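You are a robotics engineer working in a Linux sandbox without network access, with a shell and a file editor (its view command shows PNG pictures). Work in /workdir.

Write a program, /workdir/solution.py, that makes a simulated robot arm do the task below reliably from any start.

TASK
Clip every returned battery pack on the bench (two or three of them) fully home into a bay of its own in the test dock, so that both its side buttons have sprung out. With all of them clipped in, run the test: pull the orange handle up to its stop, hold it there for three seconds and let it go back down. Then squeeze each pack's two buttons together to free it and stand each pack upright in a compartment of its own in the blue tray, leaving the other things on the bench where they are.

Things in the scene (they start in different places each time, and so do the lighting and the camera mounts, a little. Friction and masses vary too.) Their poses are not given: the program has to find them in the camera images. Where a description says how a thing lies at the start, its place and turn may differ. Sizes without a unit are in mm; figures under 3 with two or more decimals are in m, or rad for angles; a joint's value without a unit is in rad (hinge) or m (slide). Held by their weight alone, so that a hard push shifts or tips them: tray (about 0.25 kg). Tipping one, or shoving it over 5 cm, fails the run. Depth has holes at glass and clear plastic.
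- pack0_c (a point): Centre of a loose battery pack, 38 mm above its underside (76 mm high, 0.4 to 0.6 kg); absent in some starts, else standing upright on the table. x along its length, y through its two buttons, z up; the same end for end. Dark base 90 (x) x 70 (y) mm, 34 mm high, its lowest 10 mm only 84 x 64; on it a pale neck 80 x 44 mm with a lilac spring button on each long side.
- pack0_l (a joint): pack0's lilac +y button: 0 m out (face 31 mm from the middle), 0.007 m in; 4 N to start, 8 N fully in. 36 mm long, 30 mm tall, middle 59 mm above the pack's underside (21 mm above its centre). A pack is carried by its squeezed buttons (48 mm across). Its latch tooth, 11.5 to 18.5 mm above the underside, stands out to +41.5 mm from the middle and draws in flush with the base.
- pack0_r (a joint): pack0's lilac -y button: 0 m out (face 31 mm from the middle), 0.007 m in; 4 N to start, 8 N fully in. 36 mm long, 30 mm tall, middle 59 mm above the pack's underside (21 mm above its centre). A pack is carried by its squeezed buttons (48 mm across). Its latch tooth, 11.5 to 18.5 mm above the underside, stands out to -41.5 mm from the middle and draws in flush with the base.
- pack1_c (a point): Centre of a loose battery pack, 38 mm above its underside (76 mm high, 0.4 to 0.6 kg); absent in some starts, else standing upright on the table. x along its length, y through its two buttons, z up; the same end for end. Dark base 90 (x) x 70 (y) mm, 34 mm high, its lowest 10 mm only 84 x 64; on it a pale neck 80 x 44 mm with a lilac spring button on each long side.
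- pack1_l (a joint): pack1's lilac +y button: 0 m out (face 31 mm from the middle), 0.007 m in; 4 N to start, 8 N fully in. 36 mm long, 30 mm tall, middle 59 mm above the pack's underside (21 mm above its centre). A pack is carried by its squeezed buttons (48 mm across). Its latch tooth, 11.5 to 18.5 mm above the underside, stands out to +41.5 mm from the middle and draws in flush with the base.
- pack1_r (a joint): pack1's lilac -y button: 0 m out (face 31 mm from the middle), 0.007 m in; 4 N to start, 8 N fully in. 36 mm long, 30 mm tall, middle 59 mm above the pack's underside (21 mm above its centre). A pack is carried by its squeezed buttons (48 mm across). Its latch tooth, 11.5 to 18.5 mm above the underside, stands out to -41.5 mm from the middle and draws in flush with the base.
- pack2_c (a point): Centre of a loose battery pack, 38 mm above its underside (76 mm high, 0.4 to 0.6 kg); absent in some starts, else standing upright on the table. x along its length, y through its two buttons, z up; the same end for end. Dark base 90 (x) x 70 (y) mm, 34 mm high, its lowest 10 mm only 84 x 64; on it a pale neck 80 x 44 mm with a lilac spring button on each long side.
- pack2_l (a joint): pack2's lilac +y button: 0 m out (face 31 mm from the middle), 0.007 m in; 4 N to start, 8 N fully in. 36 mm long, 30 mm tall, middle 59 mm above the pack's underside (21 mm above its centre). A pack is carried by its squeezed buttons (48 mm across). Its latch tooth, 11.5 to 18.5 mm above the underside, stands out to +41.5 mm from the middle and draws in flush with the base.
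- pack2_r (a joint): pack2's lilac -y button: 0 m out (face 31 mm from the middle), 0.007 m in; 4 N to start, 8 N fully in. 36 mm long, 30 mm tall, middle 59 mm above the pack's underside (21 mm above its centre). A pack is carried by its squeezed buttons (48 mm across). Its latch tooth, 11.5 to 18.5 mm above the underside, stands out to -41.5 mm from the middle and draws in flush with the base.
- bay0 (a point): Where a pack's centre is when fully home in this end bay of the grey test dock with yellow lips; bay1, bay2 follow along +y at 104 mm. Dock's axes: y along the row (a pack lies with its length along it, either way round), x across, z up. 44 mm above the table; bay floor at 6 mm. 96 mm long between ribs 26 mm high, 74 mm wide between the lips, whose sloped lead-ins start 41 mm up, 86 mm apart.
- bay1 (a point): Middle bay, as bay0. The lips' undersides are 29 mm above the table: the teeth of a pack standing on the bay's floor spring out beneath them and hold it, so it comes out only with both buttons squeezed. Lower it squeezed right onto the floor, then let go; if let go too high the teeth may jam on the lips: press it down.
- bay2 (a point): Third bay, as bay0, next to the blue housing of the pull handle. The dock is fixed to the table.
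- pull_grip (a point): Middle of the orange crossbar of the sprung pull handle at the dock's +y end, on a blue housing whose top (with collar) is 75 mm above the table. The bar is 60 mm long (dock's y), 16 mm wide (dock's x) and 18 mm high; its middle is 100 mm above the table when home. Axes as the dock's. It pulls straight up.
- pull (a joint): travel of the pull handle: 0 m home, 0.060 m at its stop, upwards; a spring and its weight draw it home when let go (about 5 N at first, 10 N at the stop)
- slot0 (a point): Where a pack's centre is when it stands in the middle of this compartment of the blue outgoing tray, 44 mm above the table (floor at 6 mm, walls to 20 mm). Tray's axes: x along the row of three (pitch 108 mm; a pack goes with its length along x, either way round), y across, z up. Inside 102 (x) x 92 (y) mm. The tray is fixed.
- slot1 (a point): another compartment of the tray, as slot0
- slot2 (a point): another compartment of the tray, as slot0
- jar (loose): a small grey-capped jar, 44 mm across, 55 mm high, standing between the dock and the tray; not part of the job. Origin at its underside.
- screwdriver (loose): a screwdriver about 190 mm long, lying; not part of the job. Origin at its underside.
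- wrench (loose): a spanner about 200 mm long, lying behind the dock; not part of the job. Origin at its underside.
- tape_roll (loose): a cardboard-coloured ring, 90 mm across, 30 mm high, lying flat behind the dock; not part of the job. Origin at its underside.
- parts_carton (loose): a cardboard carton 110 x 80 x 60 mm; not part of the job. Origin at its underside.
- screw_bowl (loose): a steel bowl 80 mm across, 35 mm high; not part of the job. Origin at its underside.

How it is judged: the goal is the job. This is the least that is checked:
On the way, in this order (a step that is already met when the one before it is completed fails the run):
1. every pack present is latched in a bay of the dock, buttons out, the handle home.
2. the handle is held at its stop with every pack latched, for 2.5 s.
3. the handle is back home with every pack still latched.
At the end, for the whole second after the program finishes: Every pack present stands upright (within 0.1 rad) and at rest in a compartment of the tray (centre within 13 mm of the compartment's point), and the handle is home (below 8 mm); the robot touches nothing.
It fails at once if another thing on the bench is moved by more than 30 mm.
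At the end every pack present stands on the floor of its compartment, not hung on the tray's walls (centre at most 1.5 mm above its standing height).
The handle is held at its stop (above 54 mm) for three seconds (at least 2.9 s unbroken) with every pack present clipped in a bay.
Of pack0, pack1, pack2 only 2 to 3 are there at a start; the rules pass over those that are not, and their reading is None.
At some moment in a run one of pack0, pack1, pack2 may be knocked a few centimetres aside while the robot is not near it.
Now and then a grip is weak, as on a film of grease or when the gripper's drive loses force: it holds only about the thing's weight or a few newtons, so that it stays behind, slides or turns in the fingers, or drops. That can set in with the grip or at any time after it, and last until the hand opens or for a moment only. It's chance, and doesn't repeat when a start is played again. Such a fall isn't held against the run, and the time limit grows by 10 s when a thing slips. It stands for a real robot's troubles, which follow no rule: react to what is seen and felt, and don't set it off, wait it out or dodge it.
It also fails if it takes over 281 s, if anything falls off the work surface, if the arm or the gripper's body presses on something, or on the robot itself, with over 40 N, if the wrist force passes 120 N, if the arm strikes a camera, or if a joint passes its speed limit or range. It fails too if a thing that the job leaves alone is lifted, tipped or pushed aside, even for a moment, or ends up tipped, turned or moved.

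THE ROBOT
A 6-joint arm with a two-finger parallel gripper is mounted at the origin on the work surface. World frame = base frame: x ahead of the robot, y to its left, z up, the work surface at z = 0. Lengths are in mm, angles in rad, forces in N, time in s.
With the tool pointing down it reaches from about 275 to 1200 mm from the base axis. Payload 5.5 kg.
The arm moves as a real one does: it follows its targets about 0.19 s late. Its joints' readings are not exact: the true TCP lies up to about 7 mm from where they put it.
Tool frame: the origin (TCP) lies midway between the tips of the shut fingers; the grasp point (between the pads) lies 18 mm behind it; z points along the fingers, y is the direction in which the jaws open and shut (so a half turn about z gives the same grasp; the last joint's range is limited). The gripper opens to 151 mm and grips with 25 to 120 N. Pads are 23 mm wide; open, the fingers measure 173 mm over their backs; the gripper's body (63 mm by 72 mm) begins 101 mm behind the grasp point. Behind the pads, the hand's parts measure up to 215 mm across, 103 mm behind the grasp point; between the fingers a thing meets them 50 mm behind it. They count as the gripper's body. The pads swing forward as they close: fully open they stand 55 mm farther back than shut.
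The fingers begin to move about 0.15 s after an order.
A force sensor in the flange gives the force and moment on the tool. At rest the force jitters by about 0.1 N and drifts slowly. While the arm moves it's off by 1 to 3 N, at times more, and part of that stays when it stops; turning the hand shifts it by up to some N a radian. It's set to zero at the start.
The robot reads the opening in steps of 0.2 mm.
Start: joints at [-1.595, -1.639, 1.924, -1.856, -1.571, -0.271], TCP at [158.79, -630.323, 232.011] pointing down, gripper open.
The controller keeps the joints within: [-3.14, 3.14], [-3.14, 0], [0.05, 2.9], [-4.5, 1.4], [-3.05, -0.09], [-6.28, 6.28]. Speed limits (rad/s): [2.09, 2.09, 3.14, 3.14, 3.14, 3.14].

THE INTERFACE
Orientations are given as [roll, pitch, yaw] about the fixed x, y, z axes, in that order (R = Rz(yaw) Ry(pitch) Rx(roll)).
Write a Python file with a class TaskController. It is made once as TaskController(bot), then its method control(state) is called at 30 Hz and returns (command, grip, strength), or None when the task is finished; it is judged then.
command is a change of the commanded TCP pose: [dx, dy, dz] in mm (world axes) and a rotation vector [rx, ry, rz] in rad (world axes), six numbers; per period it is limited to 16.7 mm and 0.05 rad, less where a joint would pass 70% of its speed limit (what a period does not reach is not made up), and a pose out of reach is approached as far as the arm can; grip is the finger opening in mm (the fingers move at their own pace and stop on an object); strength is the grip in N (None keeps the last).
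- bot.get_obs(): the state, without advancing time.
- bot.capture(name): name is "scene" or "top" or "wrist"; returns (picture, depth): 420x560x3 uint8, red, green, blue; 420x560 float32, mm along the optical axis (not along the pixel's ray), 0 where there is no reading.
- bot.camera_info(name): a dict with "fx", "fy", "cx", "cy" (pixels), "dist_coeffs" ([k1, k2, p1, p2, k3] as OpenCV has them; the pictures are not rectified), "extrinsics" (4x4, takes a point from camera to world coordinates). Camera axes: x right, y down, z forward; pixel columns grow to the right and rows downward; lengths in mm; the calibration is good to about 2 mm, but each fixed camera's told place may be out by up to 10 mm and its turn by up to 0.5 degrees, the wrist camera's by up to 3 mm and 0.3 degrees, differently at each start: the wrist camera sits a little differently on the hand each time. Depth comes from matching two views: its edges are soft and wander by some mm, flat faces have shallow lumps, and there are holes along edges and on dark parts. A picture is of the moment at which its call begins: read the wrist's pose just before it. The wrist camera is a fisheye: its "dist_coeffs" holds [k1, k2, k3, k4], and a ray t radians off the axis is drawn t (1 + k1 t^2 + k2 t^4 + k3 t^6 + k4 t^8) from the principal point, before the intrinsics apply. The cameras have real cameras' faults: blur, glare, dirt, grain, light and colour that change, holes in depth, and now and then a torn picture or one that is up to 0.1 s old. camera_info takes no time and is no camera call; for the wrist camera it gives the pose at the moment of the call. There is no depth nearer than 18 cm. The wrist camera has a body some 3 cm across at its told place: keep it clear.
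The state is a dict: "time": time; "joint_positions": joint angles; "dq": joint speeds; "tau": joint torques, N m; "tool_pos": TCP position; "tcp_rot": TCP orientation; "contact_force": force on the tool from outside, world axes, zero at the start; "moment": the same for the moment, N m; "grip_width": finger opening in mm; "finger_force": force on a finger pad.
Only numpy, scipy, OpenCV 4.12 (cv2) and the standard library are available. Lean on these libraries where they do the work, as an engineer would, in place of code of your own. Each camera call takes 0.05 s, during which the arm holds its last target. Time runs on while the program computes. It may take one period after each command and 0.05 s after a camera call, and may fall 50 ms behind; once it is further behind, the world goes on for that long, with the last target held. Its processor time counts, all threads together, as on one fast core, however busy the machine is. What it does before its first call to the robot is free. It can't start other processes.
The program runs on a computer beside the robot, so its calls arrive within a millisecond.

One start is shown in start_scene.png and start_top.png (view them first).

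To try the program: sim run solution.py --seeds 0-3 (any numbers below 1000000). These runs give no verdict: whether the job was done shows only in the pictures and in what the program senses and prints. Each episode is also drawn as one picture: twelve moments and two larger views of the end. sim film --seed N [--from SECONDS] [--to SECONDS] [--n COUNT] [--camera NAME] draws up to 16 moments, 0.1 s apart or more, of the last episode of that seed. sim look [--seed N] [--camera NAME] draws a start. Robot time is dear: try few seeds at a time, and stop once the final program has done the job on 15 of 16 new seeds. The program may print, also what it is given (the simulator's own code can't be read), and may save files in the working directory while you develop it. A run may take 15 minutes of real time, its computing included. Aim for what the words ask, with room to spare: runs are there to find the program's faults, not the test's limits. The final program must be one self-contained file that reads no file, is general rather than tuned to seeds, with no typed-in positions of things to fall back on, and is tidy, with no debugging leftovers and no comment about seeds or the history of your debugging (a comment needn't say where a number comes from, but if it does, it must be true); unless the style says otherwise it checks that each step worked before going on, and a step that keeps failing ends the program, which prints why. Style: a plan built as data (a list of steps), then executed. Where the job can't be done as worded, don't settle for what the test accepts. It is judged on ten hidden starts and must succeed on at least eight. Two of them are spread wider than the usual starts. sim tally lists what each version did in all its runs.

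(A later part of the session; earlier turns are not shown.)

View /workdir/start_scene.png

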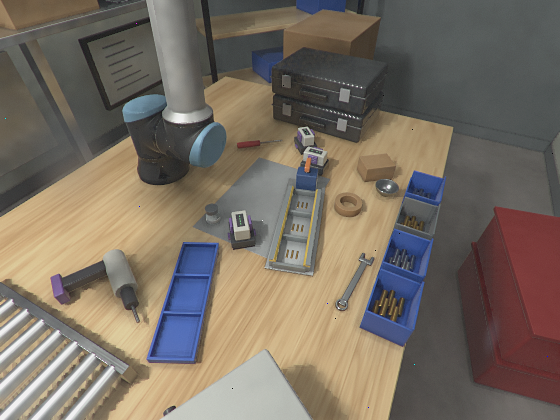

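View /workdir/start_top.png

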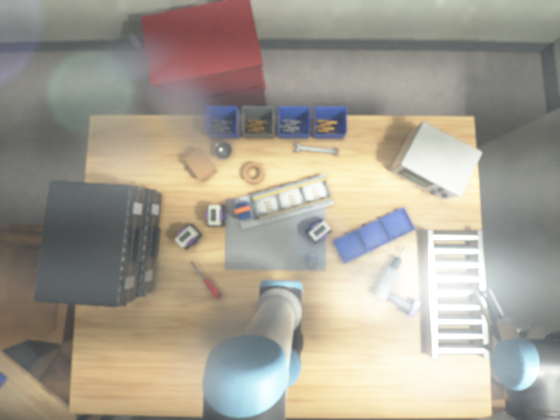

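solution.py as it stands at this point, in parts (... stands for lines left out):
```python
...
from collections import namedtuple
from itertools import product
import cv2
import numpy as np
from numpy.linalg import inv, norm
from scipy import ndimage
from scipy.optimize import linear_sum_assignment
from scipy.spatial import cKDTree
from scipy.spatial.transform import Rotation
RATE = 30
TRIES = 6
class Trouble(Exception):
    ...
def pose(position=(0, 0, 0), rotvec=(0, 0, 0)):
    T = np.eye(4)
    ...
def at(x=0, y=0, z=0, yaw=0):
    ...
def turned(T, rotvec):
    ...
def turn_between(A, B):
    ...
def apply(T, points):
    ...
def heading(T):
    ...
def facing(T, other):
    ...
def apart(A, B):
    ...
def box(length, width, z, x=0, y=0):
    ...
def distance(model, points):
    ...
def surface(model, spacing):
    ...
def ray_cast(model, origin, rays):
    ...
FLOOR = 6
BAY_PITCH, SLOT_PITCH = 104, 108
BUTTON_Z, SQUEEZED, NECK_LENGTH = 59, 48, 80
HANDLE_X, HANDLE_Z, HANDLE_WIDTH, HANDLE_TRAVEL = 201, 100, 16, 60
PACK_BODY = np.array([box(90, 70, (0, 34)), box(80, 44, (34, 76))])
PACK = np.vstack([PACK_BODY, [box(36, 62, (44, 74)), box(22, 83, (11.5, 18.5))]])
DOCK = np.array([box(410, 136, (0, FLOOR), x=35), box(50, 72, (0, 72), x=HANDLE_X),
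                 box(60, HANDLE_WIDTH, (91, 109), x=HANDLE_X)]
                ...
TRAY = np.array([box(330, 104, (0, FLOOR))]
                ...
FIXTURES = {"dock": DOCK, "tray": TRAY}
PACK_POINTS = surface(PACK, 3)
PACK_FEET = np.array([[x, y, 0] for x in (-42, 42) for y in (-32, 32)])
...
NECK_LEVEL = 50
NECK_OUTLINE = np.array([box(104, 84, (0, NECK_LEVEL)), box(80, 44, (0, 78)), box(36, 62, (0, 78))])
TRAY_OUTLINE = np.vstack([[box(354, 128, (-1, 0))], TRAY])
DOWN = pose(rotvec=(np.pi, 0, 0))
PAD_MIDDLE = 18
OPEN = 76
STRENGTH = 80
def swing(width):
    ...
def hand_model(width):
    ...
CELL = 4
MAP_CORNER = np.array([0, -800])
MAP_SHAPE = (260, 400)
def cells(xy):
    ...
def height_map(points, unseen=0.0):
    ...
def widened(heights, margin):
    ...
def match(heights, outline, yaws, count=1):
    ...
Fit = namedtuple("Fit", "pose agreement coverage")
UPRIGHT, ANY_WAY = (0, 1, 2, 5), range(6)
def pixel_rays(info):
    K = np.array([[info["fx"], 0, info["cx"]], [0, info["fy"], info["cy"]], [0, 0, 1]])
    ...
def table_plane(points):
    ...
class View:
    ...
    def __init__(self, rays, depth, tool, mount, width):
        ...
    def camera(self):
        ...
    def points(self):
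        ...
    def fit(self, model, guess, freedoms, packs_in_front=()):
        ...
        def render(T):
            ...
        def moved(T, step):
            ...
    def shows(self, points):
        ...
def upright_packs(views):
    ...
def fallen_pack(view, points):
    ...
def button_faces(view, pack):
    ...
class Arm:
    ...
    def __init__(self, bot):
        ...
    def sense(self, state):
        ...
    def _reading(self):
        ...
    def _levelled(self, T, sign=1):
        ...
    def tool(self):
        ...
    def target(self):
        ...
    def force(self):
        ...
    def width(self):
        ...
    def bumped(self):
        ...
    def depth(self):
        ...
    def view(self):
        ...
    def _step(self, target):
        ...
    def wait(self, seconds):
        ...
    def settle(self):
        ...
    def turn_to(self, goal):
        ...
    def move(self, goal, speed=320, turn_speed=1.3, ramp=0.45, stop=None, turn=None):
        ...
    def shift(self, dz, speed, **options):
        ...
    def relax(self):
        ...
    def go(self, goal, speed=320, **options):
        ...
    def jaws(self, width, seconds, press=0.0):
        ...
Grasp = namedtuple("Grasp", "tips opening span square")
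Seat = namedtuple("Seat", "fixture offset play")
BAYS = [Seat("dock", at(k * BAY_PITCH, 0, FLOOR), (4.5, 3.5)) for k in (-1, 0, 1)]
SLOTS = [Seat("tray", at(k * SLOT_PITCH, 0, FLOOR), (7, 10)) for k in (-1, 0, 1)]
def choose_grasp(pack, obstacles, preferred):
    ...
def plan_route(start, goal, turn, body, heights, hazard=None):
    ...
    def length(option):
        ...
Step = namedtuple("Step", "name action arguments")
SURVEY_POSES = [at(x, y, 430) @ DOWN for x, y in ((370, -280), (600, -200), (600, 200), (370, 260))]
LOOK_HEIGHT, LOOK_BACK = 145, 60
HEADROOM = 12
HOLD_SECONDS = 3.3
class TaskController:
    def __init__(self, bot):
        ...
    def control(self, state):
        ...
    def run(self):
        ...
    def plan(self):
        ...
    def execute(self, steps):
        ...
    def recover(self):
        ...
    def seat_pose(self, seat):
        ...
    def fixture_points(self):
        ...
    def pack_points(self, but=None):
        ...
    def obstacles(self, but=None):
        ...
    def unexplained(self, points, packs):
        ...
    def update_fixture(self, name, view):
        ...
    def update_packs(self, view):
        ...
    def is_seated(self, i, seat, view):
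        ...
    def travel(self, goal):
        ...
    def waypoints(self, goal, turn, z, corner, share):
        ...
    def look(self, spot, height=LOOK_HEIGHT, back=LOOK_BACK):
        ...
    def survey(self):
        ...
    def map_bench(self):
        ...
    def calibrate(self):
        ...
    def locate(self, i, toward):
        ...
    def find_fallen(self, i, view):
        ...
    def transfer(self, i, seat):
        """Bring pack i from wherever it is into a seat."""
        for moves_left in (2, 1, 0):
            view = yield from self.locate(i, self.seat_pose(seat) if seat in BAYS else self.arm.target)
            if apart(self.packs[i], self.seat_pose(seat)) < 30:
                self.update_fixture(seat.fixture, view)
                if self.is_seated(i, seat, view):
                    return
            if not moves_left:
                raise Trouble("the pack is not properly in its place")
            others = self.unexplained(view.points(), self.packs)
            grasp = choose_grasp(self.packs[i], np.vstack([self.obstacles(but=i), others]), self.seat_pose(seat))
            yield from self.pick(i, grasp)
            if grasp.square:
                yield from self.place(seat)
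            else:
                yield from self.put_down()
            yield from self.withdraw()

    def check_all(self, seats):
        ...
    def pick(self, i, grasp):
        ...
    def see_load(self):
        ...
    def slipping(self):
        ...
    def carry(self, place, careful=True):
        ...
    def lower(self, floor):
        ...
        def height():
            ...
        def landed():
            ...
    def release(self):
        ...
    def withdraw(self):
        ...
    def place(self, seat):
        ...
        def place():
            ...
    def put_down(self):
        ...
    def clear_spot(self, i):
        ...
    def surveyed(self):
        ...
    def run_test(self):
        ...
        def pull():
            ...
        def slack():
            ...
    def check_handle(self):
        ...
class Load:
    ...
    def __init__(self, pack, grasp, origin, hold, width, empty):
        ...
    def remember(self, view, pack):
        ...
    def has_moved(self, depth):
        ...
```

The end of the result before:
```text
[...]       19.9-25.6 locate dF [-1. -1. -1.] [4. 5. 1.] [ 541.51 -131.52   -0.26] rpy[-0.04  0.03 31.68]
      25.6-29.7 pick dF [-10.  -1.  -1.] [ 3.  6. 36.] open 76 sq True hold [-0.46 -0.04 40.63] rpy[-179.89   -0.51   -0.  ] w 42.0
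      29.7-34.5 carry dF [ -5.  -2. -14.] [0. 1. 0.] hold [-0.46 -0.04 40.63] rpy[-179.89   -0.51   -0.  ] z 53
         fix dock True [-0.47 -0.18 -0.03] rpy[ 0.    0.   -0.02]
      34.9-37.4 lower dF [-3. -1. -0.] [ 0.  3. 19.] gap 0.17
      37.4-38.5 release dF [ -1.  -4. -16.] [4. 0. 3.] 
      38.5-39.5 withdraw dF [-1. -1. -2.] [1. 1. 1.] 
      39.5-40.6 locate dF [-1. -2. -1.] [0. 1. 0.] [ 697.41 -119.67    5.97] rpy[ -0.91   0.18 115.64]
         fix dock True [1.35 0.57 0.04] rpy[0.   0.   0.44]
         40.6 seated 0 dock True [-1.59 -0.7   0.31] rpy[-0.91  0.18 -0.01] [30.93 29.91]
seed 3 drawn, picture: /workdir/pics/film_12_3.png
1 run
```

```bash
cd /workdir; sed -i 's/if seat in BAYS else/if seat.fixture == "dock" else/' solution.py; cat > lg.py <<'E'
import pickle,sys,numpy as np
np.set_printoptions(suppress=True,precision=1,linewidth=170,floatmode='fixed')
L=pickle.load(open(f'd/{sys.argv[1]}_log.pk','rb'));a,b=map(float,sys.argv[2:4]);k=int(sys.argv[4]) if len(sys.argv)>4 else 1
for l in [l for l in L if a<=l[0]<=b][::k]: print('%.2f'%l[0],l[1],l[2],l[3],'w %.1f ff %.1f cmd %.1f'%l[4:])
E
python3 lg.py 346183 28.4 30.6 2; python3 lg.py 346183 36.8 38.6 2;  sim run dev.py --seeds 3
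```

```text
28.41 pick [-2.7 -0.4 -0.4] [ 541.5 -131.5   47.7] w 76.0 ff 0.0 cmd 76.0
28.48 pick [-2.9 -0.4 -0.5] [ 541.5 -131.5   44.4] w 76.0 ff 0.0 cmd 76.0
28.54 pick [-2.4 -0.7 -0.7] [ 541.4 -131.4   42.1] w 76.0 ff 0.0 cmd 76.0
28.61 pick [-2.5 -0.7 -0.7] [ 541.4 -131.4   40.6] w 76.0 ff 0.0 cmd 76.0
28.68 pick [-2.8 -0.6 -0.5] [ 541.4 -131.4   39.7] w 76.0 ff 0.0 cmd 76.0
28.74 pick [-3.0 -0.7 -0.3] [ 541.5 -131.5   39.3] w 76.0 ff 0.0 cmd 76.0
28.81 pick [-3.0 -0.7 -0.2] [ 541.5 -131.5   39.0] w 76.0 ff 0.0 cmd 76.0
28.88 pick [-2.7 -0.6 -0.4] [ 541.5 -131.5   39.0] w 76.0 ff 0.0 cmd 71.7
28.94 pick [-2.5 -0.7 -0.8] [ 541.5 -131.5   39.1] w 76.0 ff 0.0 cmd 67.5
29.01 pick [-2.5 -0.7 -0.5] [ 541.5 -131.4   39.7] w 72.8 ff 0.0 cmd 63.2
29.07 pick [-2.9 -0.7 -0.8] [ 541.5 -131.5   40.5] w 68.3 ff 0.0 cmd 58.9
29.14 pick [-2.7 -0.5 -0.3] [ 541.5 -131.5   41.3] w 64.1 ff 0.0 cmd 54.7
29.21 pick [-4.0  0.0  4.0] [ 541.5 -131.5   42.2] w 59.9 ff 4.2 cmd 50.4
29.27 pick [-3.5 -0.3  4.7] [ 541.6 -131.5   43.0] w 55.7 ff 5.4 cmd 46.1
29.34 pick [-3.3 -0.4  4.9] [ 541.6 -131.5   43.8] w 51.5 ff 6.7 cmd 20.0
29.41 pick [-4.9  0.6 10.9] [ 541.6 -131.6   44.5] w 47.4 ff 9.9 cmd 20.0
29.48 pick [-12.2   5.0  35.8] [ 542.0 -131.8   45.4] w 43.8 ff 49.9 cmd 20.0
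29.54 pick [ 0.3 -1.4  8.4] [ 542.6 -132.1   46.2] w 42.0 ff 82.5 cmd 20.0
29.61 pick [ 0.4 -1.2  7.6] [ 542.6 -132.1   46.2] w 42.0 ff 82.4 cmd 20.0
29.68 pick [ 0.5 -1.2  7.1] [ 542.5 -132.1   46.2] w 42.0 ff 82.3 cmd 20.0
30.03 carry [ 0.2 -1.2  7.1] [ 542.4 -132.0   46.2] w 42.0 ff 82.3 cmd 20.0
30.15 carry [ 0.2 -1.3  6.7] [ 542.4 -132.0   46.2] w 42.0 ff 82.2 cmd 20.0
30.22 carry [-0.1 -1.4  6.0] [ 542.4 -132.0   46.2] w 42.0 ff 82.1 cmd 20.0
30.28 carry [-0.6 -1.6  3.4] [ 542.3 -132.0   46.2] w 42.0 ff 81.8 cmd 20.0
30.35 carry [-2.1 -1.3 -3.1] [ 541.8 -131.7   46.3] w 42.0 ff 82.5 cmd 20.0
30.47 carry [-2.7 -1.3 -5.8] [ 541.1 -131.2   47.4] w 42.0 ff 82.9 cmd 20.0
30.53 carry [-3.0 -1.1 -6.2] [ 541.1 -131.2   48.7] w 42.0 ff 82.9 cmd 20.0
30.60 carry [-3.0 -0.9 -5.6] [ 541.0 -131.2   50.6] w 42.0 ff 82.9 cmd 20.0
36.82 lower [-2.1 -2.9 -5.0] [ 696.2 -120.1   55.1] w 42.0 ff 82.9 cmd 20.0
36.88 lower [-2.1 -3.2 -5.0] [ 696.2 -120.1   54.6] w 42.0 ff 82.9 cmd 20.0
36.95 lower [-2.0 -2.9 -5.3] [ 696.2 -120.1   54.1] w 42.0 ff 82.9 cmd 20.0
37.02 lower [-2.0 -2.8 -5.1] [ 696.2 -120.1   53.5] w 42.0 ff 82.9 cmd 20.0
37.08 lower [-3.2 -2.0  1.9] [ 696.5 -120.2   53.3] w 42.0 ff 83.6 cmd 20.0
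37.15 lower [-3.7 -1.6  7.0] [ 696.8 -120.3   53.1] w 42.0 ff 84.2 cmd 20.0
37.22 lower [-4.5 -0.8 11.0] [ 697.1 -120.4   53.0] w 42.0 ff 84.7 cmd 20.0
37.28 lower [-4.8 -0.7 12.6] [ 697.3 -120.5   53.0] w 42.0 ff 85.0 cmd 20.0
37.35 lower [-4.8 -0.7 13.8] [ 697.4 -120.6   53.0] w 42.0 ff 85.1 cmd 20.0
37.47 release [-4.6 -0.7 14.6] [ 697.5 -120.6   52.9] w 42.0 ff 85.2 cmd 44.8
37.53 release [-5.1 -0.5 16.8] [ 697.6 -120.7   52.9] w 42.0 ff 85.5 cmd 47.7
37.60 release [-1.1 -3.4 -0.4] [ 697.5 -120.7   52.4] w 44.6 ff 35.9 cmd 50.5
37.67 release [-1.7 -3.7 -1.0] [ 697.1 -120.5   51.6] w 47.2 ff 9.0 cmd 53.3
37.73 release [-1.7 -3.2 -0.5] [ 696.9 -120.4   51.0] w 50.0 ff 7.0 cmd 56.2
37.80 release [-1.9 -2.9 -0.4] [ 696.9 -120.4   50.5] w 52.9 ff 6.2 cmd 59.0
37.87 release [-1.7 -3.0 -1.1] [ 696.9 -120.4   49.9] w 55.7 ff 5.3 cmd 61.8
37.93 release [-1.5 -2.9 -1.2] [ 696.9 -120.4   49.4] w 58.5 ff 4.5 cmd 64.7
38.00 release [-1.8 -3.2 -1.4] [ 696.9 -120.4   48.8] w 61.3 ff 3.7 cmd 67.5
38.07 release [-1.9 -3.2  0.0] [ 696.8 -120.3   48.1] w 64.1 ff 0.0 cmd 70.3
38.13 release [-2.1 -3.0 -0.0] [ 696.7 -120.3   47.3] w 66.9 ff 0.0 cmd 73.2
38.20 release [-2.2 -3.4  0.2] [ 696.7 -120.3   46.6] w 69.7 ff 0.0 cmd 76.0
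38.27 release [-2.3 -3.5 -0.3] [ 696.7 -120.3   45.8] w 72.6 ff 0.0 cmd 76.0
38.33 release [-2.0 -3.0 -0.2] [ 696.7 -120.2   45.2] w 75.6 ff 0.0 cmd 76.0
38.40 release [-2.1 -3.1 -0.6] [ 696.7 -120.2   44.9] w 76.0 ff 0.0 cmd 76.0
38.47 release [-2.1 -3.3 -0.3] [ 696.7 -120.2   44.7] w 76.0 ff 0.0 cmd 76.0
38.53 withdraw [-2.0 -3.2 -0.0] [ 696.7 -120.2   44.6] w 76.0 ff 0.0 cmd 76.0
38.60 withdraw [-2.1 -3.1 -0.2] [ 696.7 -120.2   44.6] w 76.0 ff 0.0 cmd 76.0
seed 3: ran (171.57 s, 14.95 s of it while the program computed)
  peaks (forces smoothed over 0.04 s; joint_speed as a share of its limit): {'wrist_N': 46.32, 'joint_speed': 0.45}
  printed:
    id 397841
      0.0-7.8 survey dF [-5. -3. -2.] [0. 3. 2.] ['[649.9  -22.63  -0.31] rpy[  0.     0.   115.41]', '[ 451.7  -308.77   -1.11] rpy[  0.     0.   121.59]', '[ 537.94 -129.65   -1.09] rpy[-2.66  1.27 30.63]', '[508.46 251.11  -0.68] rpy[ 0.27  0.02 13.38]', '[415.64 363.58   0.03] rpy[1.08 0.02 6.86]'] mount [  90.8    11.92 -223.33]
      7.8-19.6 calibrate dF [-2. -4. -2.] [4. 2. 3.] ['[651.93 -25.48  -0.32] rpy[  0.     0.   115.26]', '[ 452.   -310.67   -1.12] rpy[  0.     0.   121.59]', '[ 538.19 -131.47   -1.1 ] rpy[-2.52  1.29 30.64]', '[508.78 249.24  -0.69] rpy[ 0.29  0.   13.3 ]', '[415.97 361.73   0.02] rpy[1.14 0.01 6.84]'] mount [  91.11   13.82 -223.32]
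      19.6-25.5 locate dF [-1. -1. -1.] [4. 4. 1.] [ 541.57 -131.25   -0.25] rpy[ 0.16  0.05 32.06]
      25.5-29.6 pick dF [-9. -1. -1.] [ 3.  6. 37.] open 76 sq True hold [-0.57  0.23 40.64] rpy[-179.89   -0.56    0.  ] w 42.0
      29.6-34.5 carry dF [ -4.  -3. -14.] [0. 1. 0.] hold [-0.57  0.23 40.64] rpy[-179.89   -0.56    0.  ] z 53
         fix dock True [-0.24 -0.21 -0.03] rpy[0.   0.   0.01]
      34.8-37.3 lower dF [-2. -1. -0.] [ 1.  2. 18.] gap 0.30
      37.3-38.4 release dF [ -0.  -4. -17.] [4. 0. 2.] 
      38.4-39.4 withdraw dF [-1. -0. -2.] [1. 1. 1.] 
      39.4-40.5 locate dF [-1. -2. -1.] [1. 2. 0.] [ 696.86 -119.52    5.94] rpy[ -0.79  -0.24 115.16]
         fix dock True [ 1.53  0.59 -0.04] rpy[0.   0.   0.17]
         40.5 seated 0 dock True [-1.52 -0.56  0.33] rpy[-0.79 -0.24 -0.28] [31.07 29.86]
      40.5-43.3 locate dF [-1. -4. -1.] [3. 2. 1.] [493.22 304.21  -0.18] rpy[ 0.38  0.08 14.31]
      43.3-47.5 pick dF [-10.  -2.  -1.] [ 2.  5. 34.] open 76 sq True hold [-1.13  0.11 40.99] rpy[ 180.      0.68 -180.  ] w 42.0
      47.5-55.8 carry dF [ -7.  -4. -14.] [0. 0. 0.] hold [-1.13  0.11 40.99] rpy[ 180.      0.68 -180.  ] z 85
         fix dock True [-0.62 -0.15 -0.03] rpy[ 0.    0.   -0.46]
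      56.2-59.6 lower dF [-4. -1. -1.] [ 1.  1. 20.] gap 0.21
      59.6-60.8 release dF [ -1.  -2. -17.] [5. 0. 2.] 
      60.8-61.8 withdraw dF [-1. -1. -2.] [1. 0. 1.] 
      61.8-62.9 locate dF [-1. -2. -1.] [1. 1. 0.] [651.65 -25.35   5.84] rpy[ -0.31  -0.07 115.6 ]
         fix dock True [ 0.52 -0.4   0.05] rpy[0.   0.   0.48]
         62.9 seated 1 dock True [-0.95  0.37  0.21] rpy[-0.31 -0.07  0.14] [31.07 29.83]
      62.9-65.8 locate dF [-0. -3. -2.] [3. 1. 1.] [417.58 362.01  -0.  ] rpy[-0.08 -0.41  9.09]
      65.8-69.8 pick dF [-10.  -5.  -1.] [ 2.  1. 35.] open 76 sq True hold [-1.25  0.35 40.96] rpy[179.97   0.34 180.  ] w 42.0
      69.8-77.4 carry dF [ -7.  -4. -14.] [0. 0. 0.] hold [-1.25  0.35 40.96] rpy[179.97   0.34 180.  ] z 69
         fix dock True [ 0.05  0.17 -0.05] rpy[ 0.    0.   -0.21]
      77.8-80.7 lower dF [-3. -1. -0.] [ 1.  2. 19.] gap 0.33
      80.7-81.9 release dF [ -0.  -2. -17.] [4. 0. 3.] 
      81.9-82.9 withdraw dF [-1. -2. -1.] [1. 1. 2.] 
      82.9-84.0 locate dF [-1. -2. -1.] [0. 1. 1.] [607.29  69.89   5.78] rpy[ -0.69  -0.23 115.16]
         fix dock True [ 0.79 -0.62 -0.07] rpy[0.   0.   0.18]
         84.0 seated 2 dock True [-0.73  0.    0.27] rpy[-0.69 -0.23 -0.27] [30.5  30.22]
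         fix dock True [-1.71  0.77  0.13] rpy[ 0.    0.   -0.03]
         86.4 seated 0 dock False [1.09 2.02 0.15] rpy[-3.53 -0.07 -8.83] [15.51 25.77]
         86.4 seated 1 dock True [1.17 1.27 0.1 ] rpy[ 0.35 -0.57 -0.61] [31.16 30.35]
         86.4 seated 2 dock True [ 1.2  -0.81  0.14] rpy[-1.65  0.45 -0.53] [30.91 29.52]
      86.4-89.1 locate dF [-1. -2. -2.] [1. 2. 2.] [ 696.69 -119.41    5.95] rpy[ -0.67  -0.04 115.74]
         fix dock True [ 2.71 -0.03 -0.02] rpy[ 0.    0.   -0.14]
         89.1 seated 0 dock True [-3.08 -0.54  0.33] rpy[-0.67 -0.04  0.48] [30.83 29.99]
      84.0-89.1 check_all dF [-1. -2. -2.] [1. 2. 2.] 
         fix dock True [-1.73 -0.72 -0.14] rpy[0.  0.  0.2]
      104.0-104.7 withdraw dF [-1. -1. -2.] [0. 1. 1.] 
      89.1-104.7 run_test dF [-10.  -2. -41.] [24.  4. 16.] 
      104.7-106.4 check_handle dF [-1. -1. -1.] [1. 1. 1.] 
      106.4-108.8 locate dF [-1. -2. -1.] [1. 2. 1.] [ 696.53 -119.57    5.95] rpy[ -0.58   0.06 115.19]
      108.8-112.8 pick dF [-8. -1. -1.] [ 2.  3. 31.] open 76 sq True hold [-0.78  0.06 40.85] rpy[-179.92   -0.36    0.  ] w 42.0
      112.8-118.9 carry dF [ -4.  -1. -13.] [0. 2. 0.] hold [-0.78  0.06 40.85] rpy[-179.92   -0.36    0.  ] z 53
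         fix tray True [-4.44 -0.87  1.04] rpy[0.   0.   0.15]
      119.3-121.7 lower dF [-3. -1. -1.] [ 1.  3. 19.] gap 0.52
      121.7-122.8 release dF [ -1.  -4. -17.] [4. 0. 3.] 
      122.8-123.8 withdraw dF [-1. -1. -2.] [0. 1. 1.] 
      123.8-125.0 locate dF [-0. -1. -1.] [1. 2. 0.] [ 511.18 -405.44    6.01] rpy[ -0.18  -0.2  122.69]
         fix tray True [0.22 0.56 0.09] rpy[0.   0.   0.21]
         125.0 seated 0 tray True [0.49 0.23 0.  ] rpy[-0.18 -0.2   0.74] [31.07 30.17]
      125.0-127.9 locate dF [-1. -3. -1.] [1. 2. 1.] [651.97 -24.94   5.85] rpy[ -0.72  -0.08 115.16]
      127.9-132.0 pick dF [-8. -1. -1.] [ 4.  2. 32.] open 76 sq True hold [-0.54 -0.13 40.93] rpy[-179.91   -0.32    0.  ] w 42.0
      132.0-138.0 carry dF [ -4.  -1. -14.] [0. 3. 0.] hold [-0.54 -0.13 40.93] rpy[-179.91   -0.32    0.  ] z 53
         fix tray True [-0.23 -0.46 -0.28] rpy[ 0.    0.   -0.42]
      138.3-140.7 lower dF [-3. -1. -1.] [ 0.  3. 20.] gap 0.43
      140.7-141.9 release dF [ -1.  -4. -19.] [4. 1. 3.] 
      141.9-142.9 withdraw dF [-0. -2. -2.] [1. 1. 1.] 
      142.9-144.0 locate dF [-2. -1. -1.] [1. 3. 0.] [ 454.69 -313.54    6.08] rpy[ -0.44  -0.35 121.88]
         fix tray True [ 0.3  -0.07  0.21] rpy[0.   0.   0.14]
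         144.0 seated 1 tray True [0.29 0.06 0.13] rpy[-0.44 -0.35  0.21] [31.06 30.04]
      144.0-147.0 locate dF [-1. -2. -2.] [2. 2. 1.] [607.16  69.99   5.75] rpy[ -0.64  -0.21 115.7 ]
      147.0-151.0 pick dF [-8. -1. -1.] [ 3.  2. 33.] open 76 sq True hold [-0.65  0.01 40.97] rpy[-179.9    -0.41   -0.  ] w 42.0
      151.0-158.5 carry dF [ -4.  -2. -15.] [0. 2. 0.] hold [-0.65  0.01 40.97] rpy[-179.9    -0.41   -0.  ] z 69
         fix tray True [-0.05  0.9  -0.29] rpy[ 0.    0.   -0.58]
      158.8-161.7 lower dF [-4. -1. -1.] [ 1.  4. 23.] gap 0.30
      161.7-162.8 release dF [ -1.  -5. -20.] [5. 0. 4.] 
      162.8-163.8 withdraw dF [-1. -0. -2.] [1. 2. 1.] 
      163.8-164.9 locate dF [-2. -1. -1.] [1. 1. 0.] [ 398.59 -221.98    5.87] rpy[ -0.46  -0.05 121.16]
         fix tray True [-0.41 -0.78  0.58] rpy[0.   0.   0.35]
         164.9 seated 2 tray True [ 0.15  0.05 -0.37] rpy[-0.46 -0.05 -0.28] [30.96 30.4 ]
         fix tray True [ 0.66 -0.04  0.4 ] rpy[0.   0.   0.21]
         167.4 seated 1 tray True [ 0.64  0.22 -0.65] rpy[-0.3  -0.2  -0.21] [30.68 30.25]
         167.4 seated 2 tray True [-0.39  0.83 -0.71] rpy[ 0.06  0.44 -0.23] [31.16 30.31]
      167.4-170.0 locate dF [-1. -2. -2.] [2. 2. 2.] [ 511.48 -405.27    6.04] rpy[ -0.38   0.03 121.86]
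         fix tray True [ 0.01  0.25 -0.42] rpy[ 0.    0.   -0.04]
         170.0 seated 0 tray True [ 0.21 -0.58 -0.18] rpy[-0.38  0.03  0.26] [30.6  30.38]
      164.9-170.0 check_all dF [-1. -2. -3.] [2. 2. 2.] 
    The job is done.
seed 3 drawn, picture: /workdir/pics/film_13_3.png
1 run
```

View /workdir/pics/film_13_3.png

```bash
cd /workdir; python3 lg.py 397841 93 104 4
```

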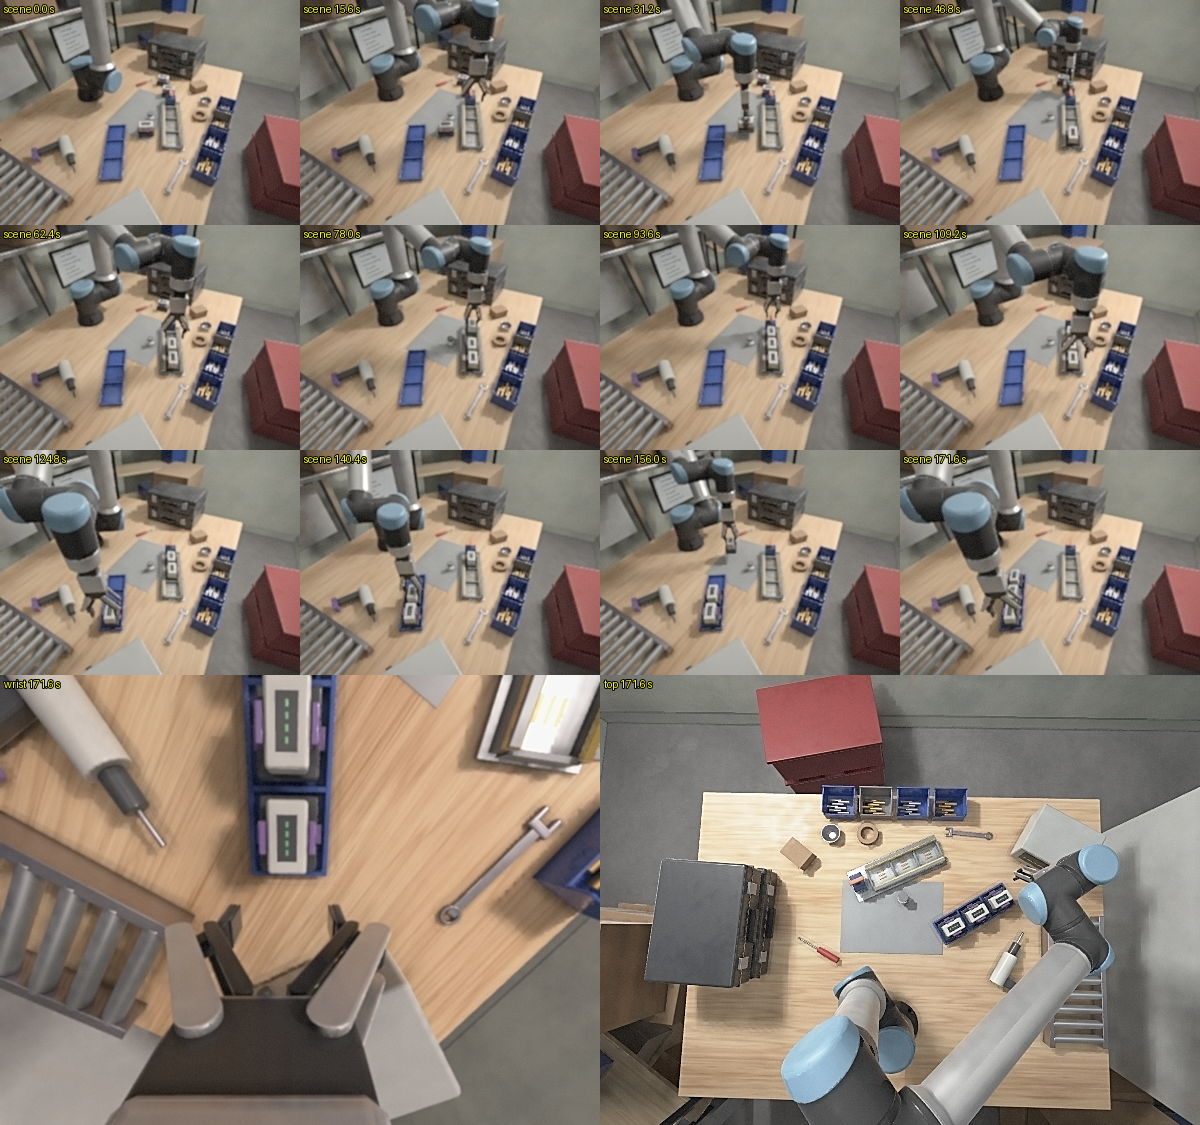

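```text
93.03 run_test [-1.8 -3.2  0.2] [565.7 157.3 142.2] w 44.0 ff 0.0 cmd 44.0
93.16 run_test [-1.9 -3.0  0.4] [565.6 157.4 137.7] w 44.0 ff 0.0 cmd 44.0
93.29 run_test [-2.1 -2.8 -0.1] [565.6 157.4 130.3] w 44.0 ff 0.0 cmd 44.0
93.42 run_test [-2.9 -2.4  0.3] [565.6 157.4 121.6] w 44.0 ff 0.0 cmd 44.0
93.56 run_test [-1.6 -2.5 -0.1] [565.6 157.4 112.5] w 44.0 ff 0.0 cmd 44.0
93.69 run_test [-2.1 -2.7 -0.2] [565.5 157.4 103.5] w 44.0 ff 0.0 cmd 44.0
93.83 run_test [-2.3 -2.8  0.0] [565.5 157.4  95.7] w 44.0 ff 0.0 cmd 44.0
93.96 run_test [-2.3 -2.6 -0.5] [565.4 157.4  91.0] w 44.0 ff 0.0 cmd 44.0
94.09 run_test [-2.7 -2.6  0.1] [565.4 157.4  89.2] w 44.0 ff 0.0 cmd 44.0
94.22 run_test [-2.2 -2.7 -0.2] [565.5 157.4  88.8] w 44.0 ff 0.0 cmd 41.5
94.36 run_test [-2.0 -2.9  0.2] [565.5 157.4  88.9] w 42.6 ff 0.0 cmd 31.5
94.49 run_test [-1.9 -2.5 -0.2] [565.5 157.4  89.8] w 32.8 ff 0.0 cmd 21.5
94.62 run_test [-2.2 -2.3 -0.0] [565.5 157.4  90.7] w 22.7 ff 0.0 cmd 0.0
94.76 run_test [-7.0 -1.1 15.7] [565.7 157.5  91.4] w 13.7 ff 45.6 cmd 0.0
94.89 run_test [-7.1 -2.1 10.4] [565.8 157.5  91.9] w 11.5 ff 81.1 cmd 0.0
95.03 run_test [-6.7 -1.9  9.9] [565.8 157.5  91.9] w 11.5 ff 81.1 cmd 0.0
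95.16 run_test [-5.8 -1.9  8.6] [565.8 157.5  91.9] w 11.5 ff 81.2 cmd 0.0
95.29 run_test [ 2.3 -1.8 -5.6] [565.6 157.5  92.1] w 11.3 ff 81.8 cmd 0.0
95.42 run_test [ 1.9 -1.5 -6.2] [565.6 157.5  94.2] w 11.3 ff 81.8 cmd 0.0
95.56 run_test [ 2.0 -2.0 -6.8] [565.6 157.5  98.5] w 11.3 ff 81.9 cmd 0.0
95.69 run_test [ 2.1 -1.3 -7.2] [565.5 157.5 103.8] w 11.3 ff 81.9 cmd 0.0
95.83 run_test [ 2.4 -1.9 -6.6] [565.5 157.5 109.5] w 11.3 ff 81.9 cmd 0.0
95.96 run_test [ 1.9 -1.8 -8.3] [565.5 157.5 115.3] w 11.3 ff 81.9 cmd 0.0
96.09 run_test [ 2.6 -1.5 -8.6] [565.4 157.5 121.1] w 11.3 ff 81.9 cmd 0.0
96.22 run_test [ 2.4 -2.0 -8.5] [565.4 157.5 126.9] w 11.1 ff 82.0 cmd 0.0
96.36 run_test [ 2.3 -1.3 -9.0] [565.4 157.5 132.6] w 11.1 ff 82.0 cmd 0.0
96.49 run_test [  1.9  -2.1 -10.1] [565.3 157.5 138.1] w 11.1 ff 82.0 cmd 0.0
96.62 run_test [ 2.0 -2.1 -9.8] [565.3 157.5 142.1] w 11.1 ff 82.0 cmd 0.0
96.76 run_test [ 2.2 -1.9 -9.5] [565.3 157.5 144.1] w 11.1 ff 82.0 cmd 0.0
96.89 run_test [ 2.7 -1.5 -9.7] [565.3 157.5 144.7] w 11.1 ff 82.1 cmd 0.0
97.03 run_test [ 3.2 -1.7 -9.8] [565.3 157.5 144.9] w 11.1 ff 82.1 cmd 0.0
97.16 run_test [  3.2  -1.8 -10.1] [565.3 157.5 145.5] w 11.1 ff 82.0 cmd 0.0
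97.29 run_test [  2.4  -1.5 -10.4] [565.3 157.5 146.4] w 11.1 ff 82.0 cmd 0.0
97.42 run_test [  2.2  -1.6 -10.3] [565.2 157.5 147.4] w 11.1 ff 82.0 cmd 0.0
97.56 run_test [  2.7  -1.3 -10.5] [565.2 157.5 148.4] w 11.1 ff 82.0 cmd 0.0
97.69 run_test [  2.5  -1.4 -10.1] [565.2 157.5 149.5] w 11.1 ff 82.0 cmd 0.0
97.83 run_test [  2.5  -1.5 -10.8] [565.2 157.5 150.5] w 11.1 ff 82.1 cmd 0.0
97.96 run_test [  3.0  -1.2 -10.4] [565.2 157.5 151.6] w 11.1 ff 82.1 cmd 0.0
98.09 run_test [  8.4  -1.6 -22.1] [565.1 157.5 152.4] w 11.1 ff 82.5 cmd 0.0
98.22 run_test [ 17.0  -1.6 -36.0] [565.0 157.5 152.7] w 10.9 ff 83.2 cmd 0.0
98.36 run_test [ 20.3  -1.5 -40.0] [565.0 157.5 152.7] w 10.7 ff 83.3 cmd 0.0
98.49 run_test [ 20.8  -1.4 -40.8] [565.0 157.5 152.7] w 10.7 ff 83.4 cmd 0.0
98.62 run_test [ 20.9  -1.4 -40.9] [565.0 157.5 152.7] w 10.7 ff 83.4 cmd 0.0
98.76 run_test [ 20.6  -1.4 -41.0] [565.0 157.5 152.7] w 10.7 ff 83.4 cmd 0.0
98.89 run_test [ 20.9  -1.3 -41.0] [565.0 157.5 152.7] w 10.7 ff 83.4 cmd 0.0
99.03 run_test [ 21.0  -1.2 -41.1] [565.0 157.5 152.7] w 10.7 ff 83.4 cmd 0.0
99.16 run_test [ 20.9  -1.1 -40.9] [565.0 157.5 152.7] w 10.7 ff 83.4 cmd 0.0
99.29 run_test [ 21.1  -1.6 -40.9] [565.0 157.5 152.7] w 10.7 ff 83.4 cmd 0.0
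99.42 run_test [ 20.9  -0.9 -40.8] [565.0 157.5 152.7] w 10.7 ff 83.4 cmd 0.0
99.56 run_test [ 20.7  -1.3 -41.2] [565.0 157.5 152.7] w 10.7 ff 83.4 cmd 0.0
99.69 run_test [ 20.9  -1.2 -41.1] [565.0 157.5 152.7] w 10.7 ff 83.4 cmd 0.0
99.83 run_test [ 20.8  -1.1 -40.9] [565.0 157.5 152.7] w 10.7 ff 83.4 cmd 0.0
99.96 run_test [ 20.9  -1.4 -40.9] [565.0 157.5 152.7] w 10.7 ff 83.4 cmd 0.0
100.09 run_test [ 20.9  -1.3 -41.0] [565.0 157.5 152.7] w 10.7 ff 83.4 cmd 0.0
100.22 run_test [ 21.0  -1.2 -41.3] [565.0 157.5 152.7] w 10.7 ff 83.4 cmd 0.0
100.36 run_test [ 20.9  -1.0 -40.9] [565.0 157.5 152.7] w 10.7 ff 83.4 cmd 0.0
100.49 run_test [ 21.1  -1.3 -40.9] [565.0 157.5 152.7] w 10.7 ff 83.4 cmd 0.0
100.62 run_test [ 20.9  -1.2 -41.1] [565.0 157.5 152.8] w 10.7 ff 83.4 cmd 0.0
100.76 run_test [ 20.8  -1.3 -40.9] [565.0 157.5 152.7] w 10.7 ff 83.4 cmd 0.0
100.89 run_test [ 21.0  -1.1 -40.9] [565.0 157.5 152.7] w 10.7 ff 83.4 cmd 0.0
101.03 run_test [ 20.8  -1.3 -41.0] [565.0 157.5 152.7] w 10.7 ff 83.4 cmd 0.0
101.16 run_test [ 20.8  -1.3 -40.7] [565.0 157.5 152.7] w 10.7 ff 83.4 cmd 0.0
101.29 run_test [ 20.9  -1.2 -41.0] [565.0 157.5 152.7] w 10.7 ff 83.4 cmd 0.0
101.42 run_test [ 20.8  -1.2 -41.2] [565.0 157.5 152.7] w 10.7 ff 83.4 cmd 0.0
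101.56 run_test [ 20.6  -1.1 -40.8] [565.0 157.5 152.7] w 10.7 ff 83.4 cmd 0.0
101.69 run_test [ 15.4  -1.1 -30.5] [565.0 157.5 152.6] w 10.7 ff 84.9 cmd 0.0
101.83 run_test [ 2.4 -1.9 -9.8] [565.2 157.5 151.7] w 10.7 ff 88.1 cmd 0.0
101.96 run_test [ 2.8 -1.8 -8.8] [565.3 157.5 148.0] w 10.7 ff 88.2 cmd 0.0
102.09 run_test [ 3.4 -1.6 -9.1] [565.3 157.5 142.7] w 10.7 ff 88.3 cmd 0.0
102.22 run_test [ 3.4 -1.3 -7.9] [565.3 157.5 136.9] w 10.7 ff 88.4 cmd 0.0
102.36 run_test [ 3.1 -1.3 -7.3] [565.4 157.5 131.1] w 10.7 ff 88.5 cmd 0.0
102.49 run_test [ 4.4 -2.1 -6.7] [565.4 157.5 125.2] w 10.7 ff 88.6 cmd 0.0
102.62 run_test [ 3.9 -2.1 -6.7] [565.4 157.5 119.3] w 10.7 ff 88.7 cmd 0.0
102.76 run_test [ 4.6 -1.8 -6.5] [565.4 157.5 113.3] w 10.7 ff 88.8 cmd 0.0
102.89 run_test [ 4.6 -2.5 -5.6] [565.5 157.5 107.4] w 10.7 ff 88.9 cmd 0.0
103.03 run_test [ 4.9 -1.8 -5.1] [565.5 157.5 101.9] w 10.7 ff 89.0 cmd 0.0
103.16 run_test [ 5.7 -2.2 -5.1] [565.5 157.5  97.8] w 10.7 ff 89.0 cmd 0.0
103.29 run_test [ 5.2 -1.9 -5.0] [565.5 157.5  95.8] w 10.7 ff 89.0 cmd 0.0
103.42 run_test [ 5.1 -1.9 -5.1] [565.5 157.5  95.2] w 10.7 ff 89.0 cmd 0.0
103.56 run_test [ 5.1 -2.2 -5.3] [565.5 157.5  95.0] w 10.7 ff 89.0 cmd 44.0
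103.69 run_test [-2.3 -2.8 -0.2] [565.2 157.5  94.9] w 22.3 ff 0.0 cmd 44.0
103.83 run_test [-2.3 -2.7 -0.1] [565.0 157.5  94.7] w 43.0 ff 0.0 cmd 44.0
103.96 run_test [-2.4 -2.5 -0.1] [565.0 157.5  94.8] w 44.0 ff 0.0 cmd 44.0
```

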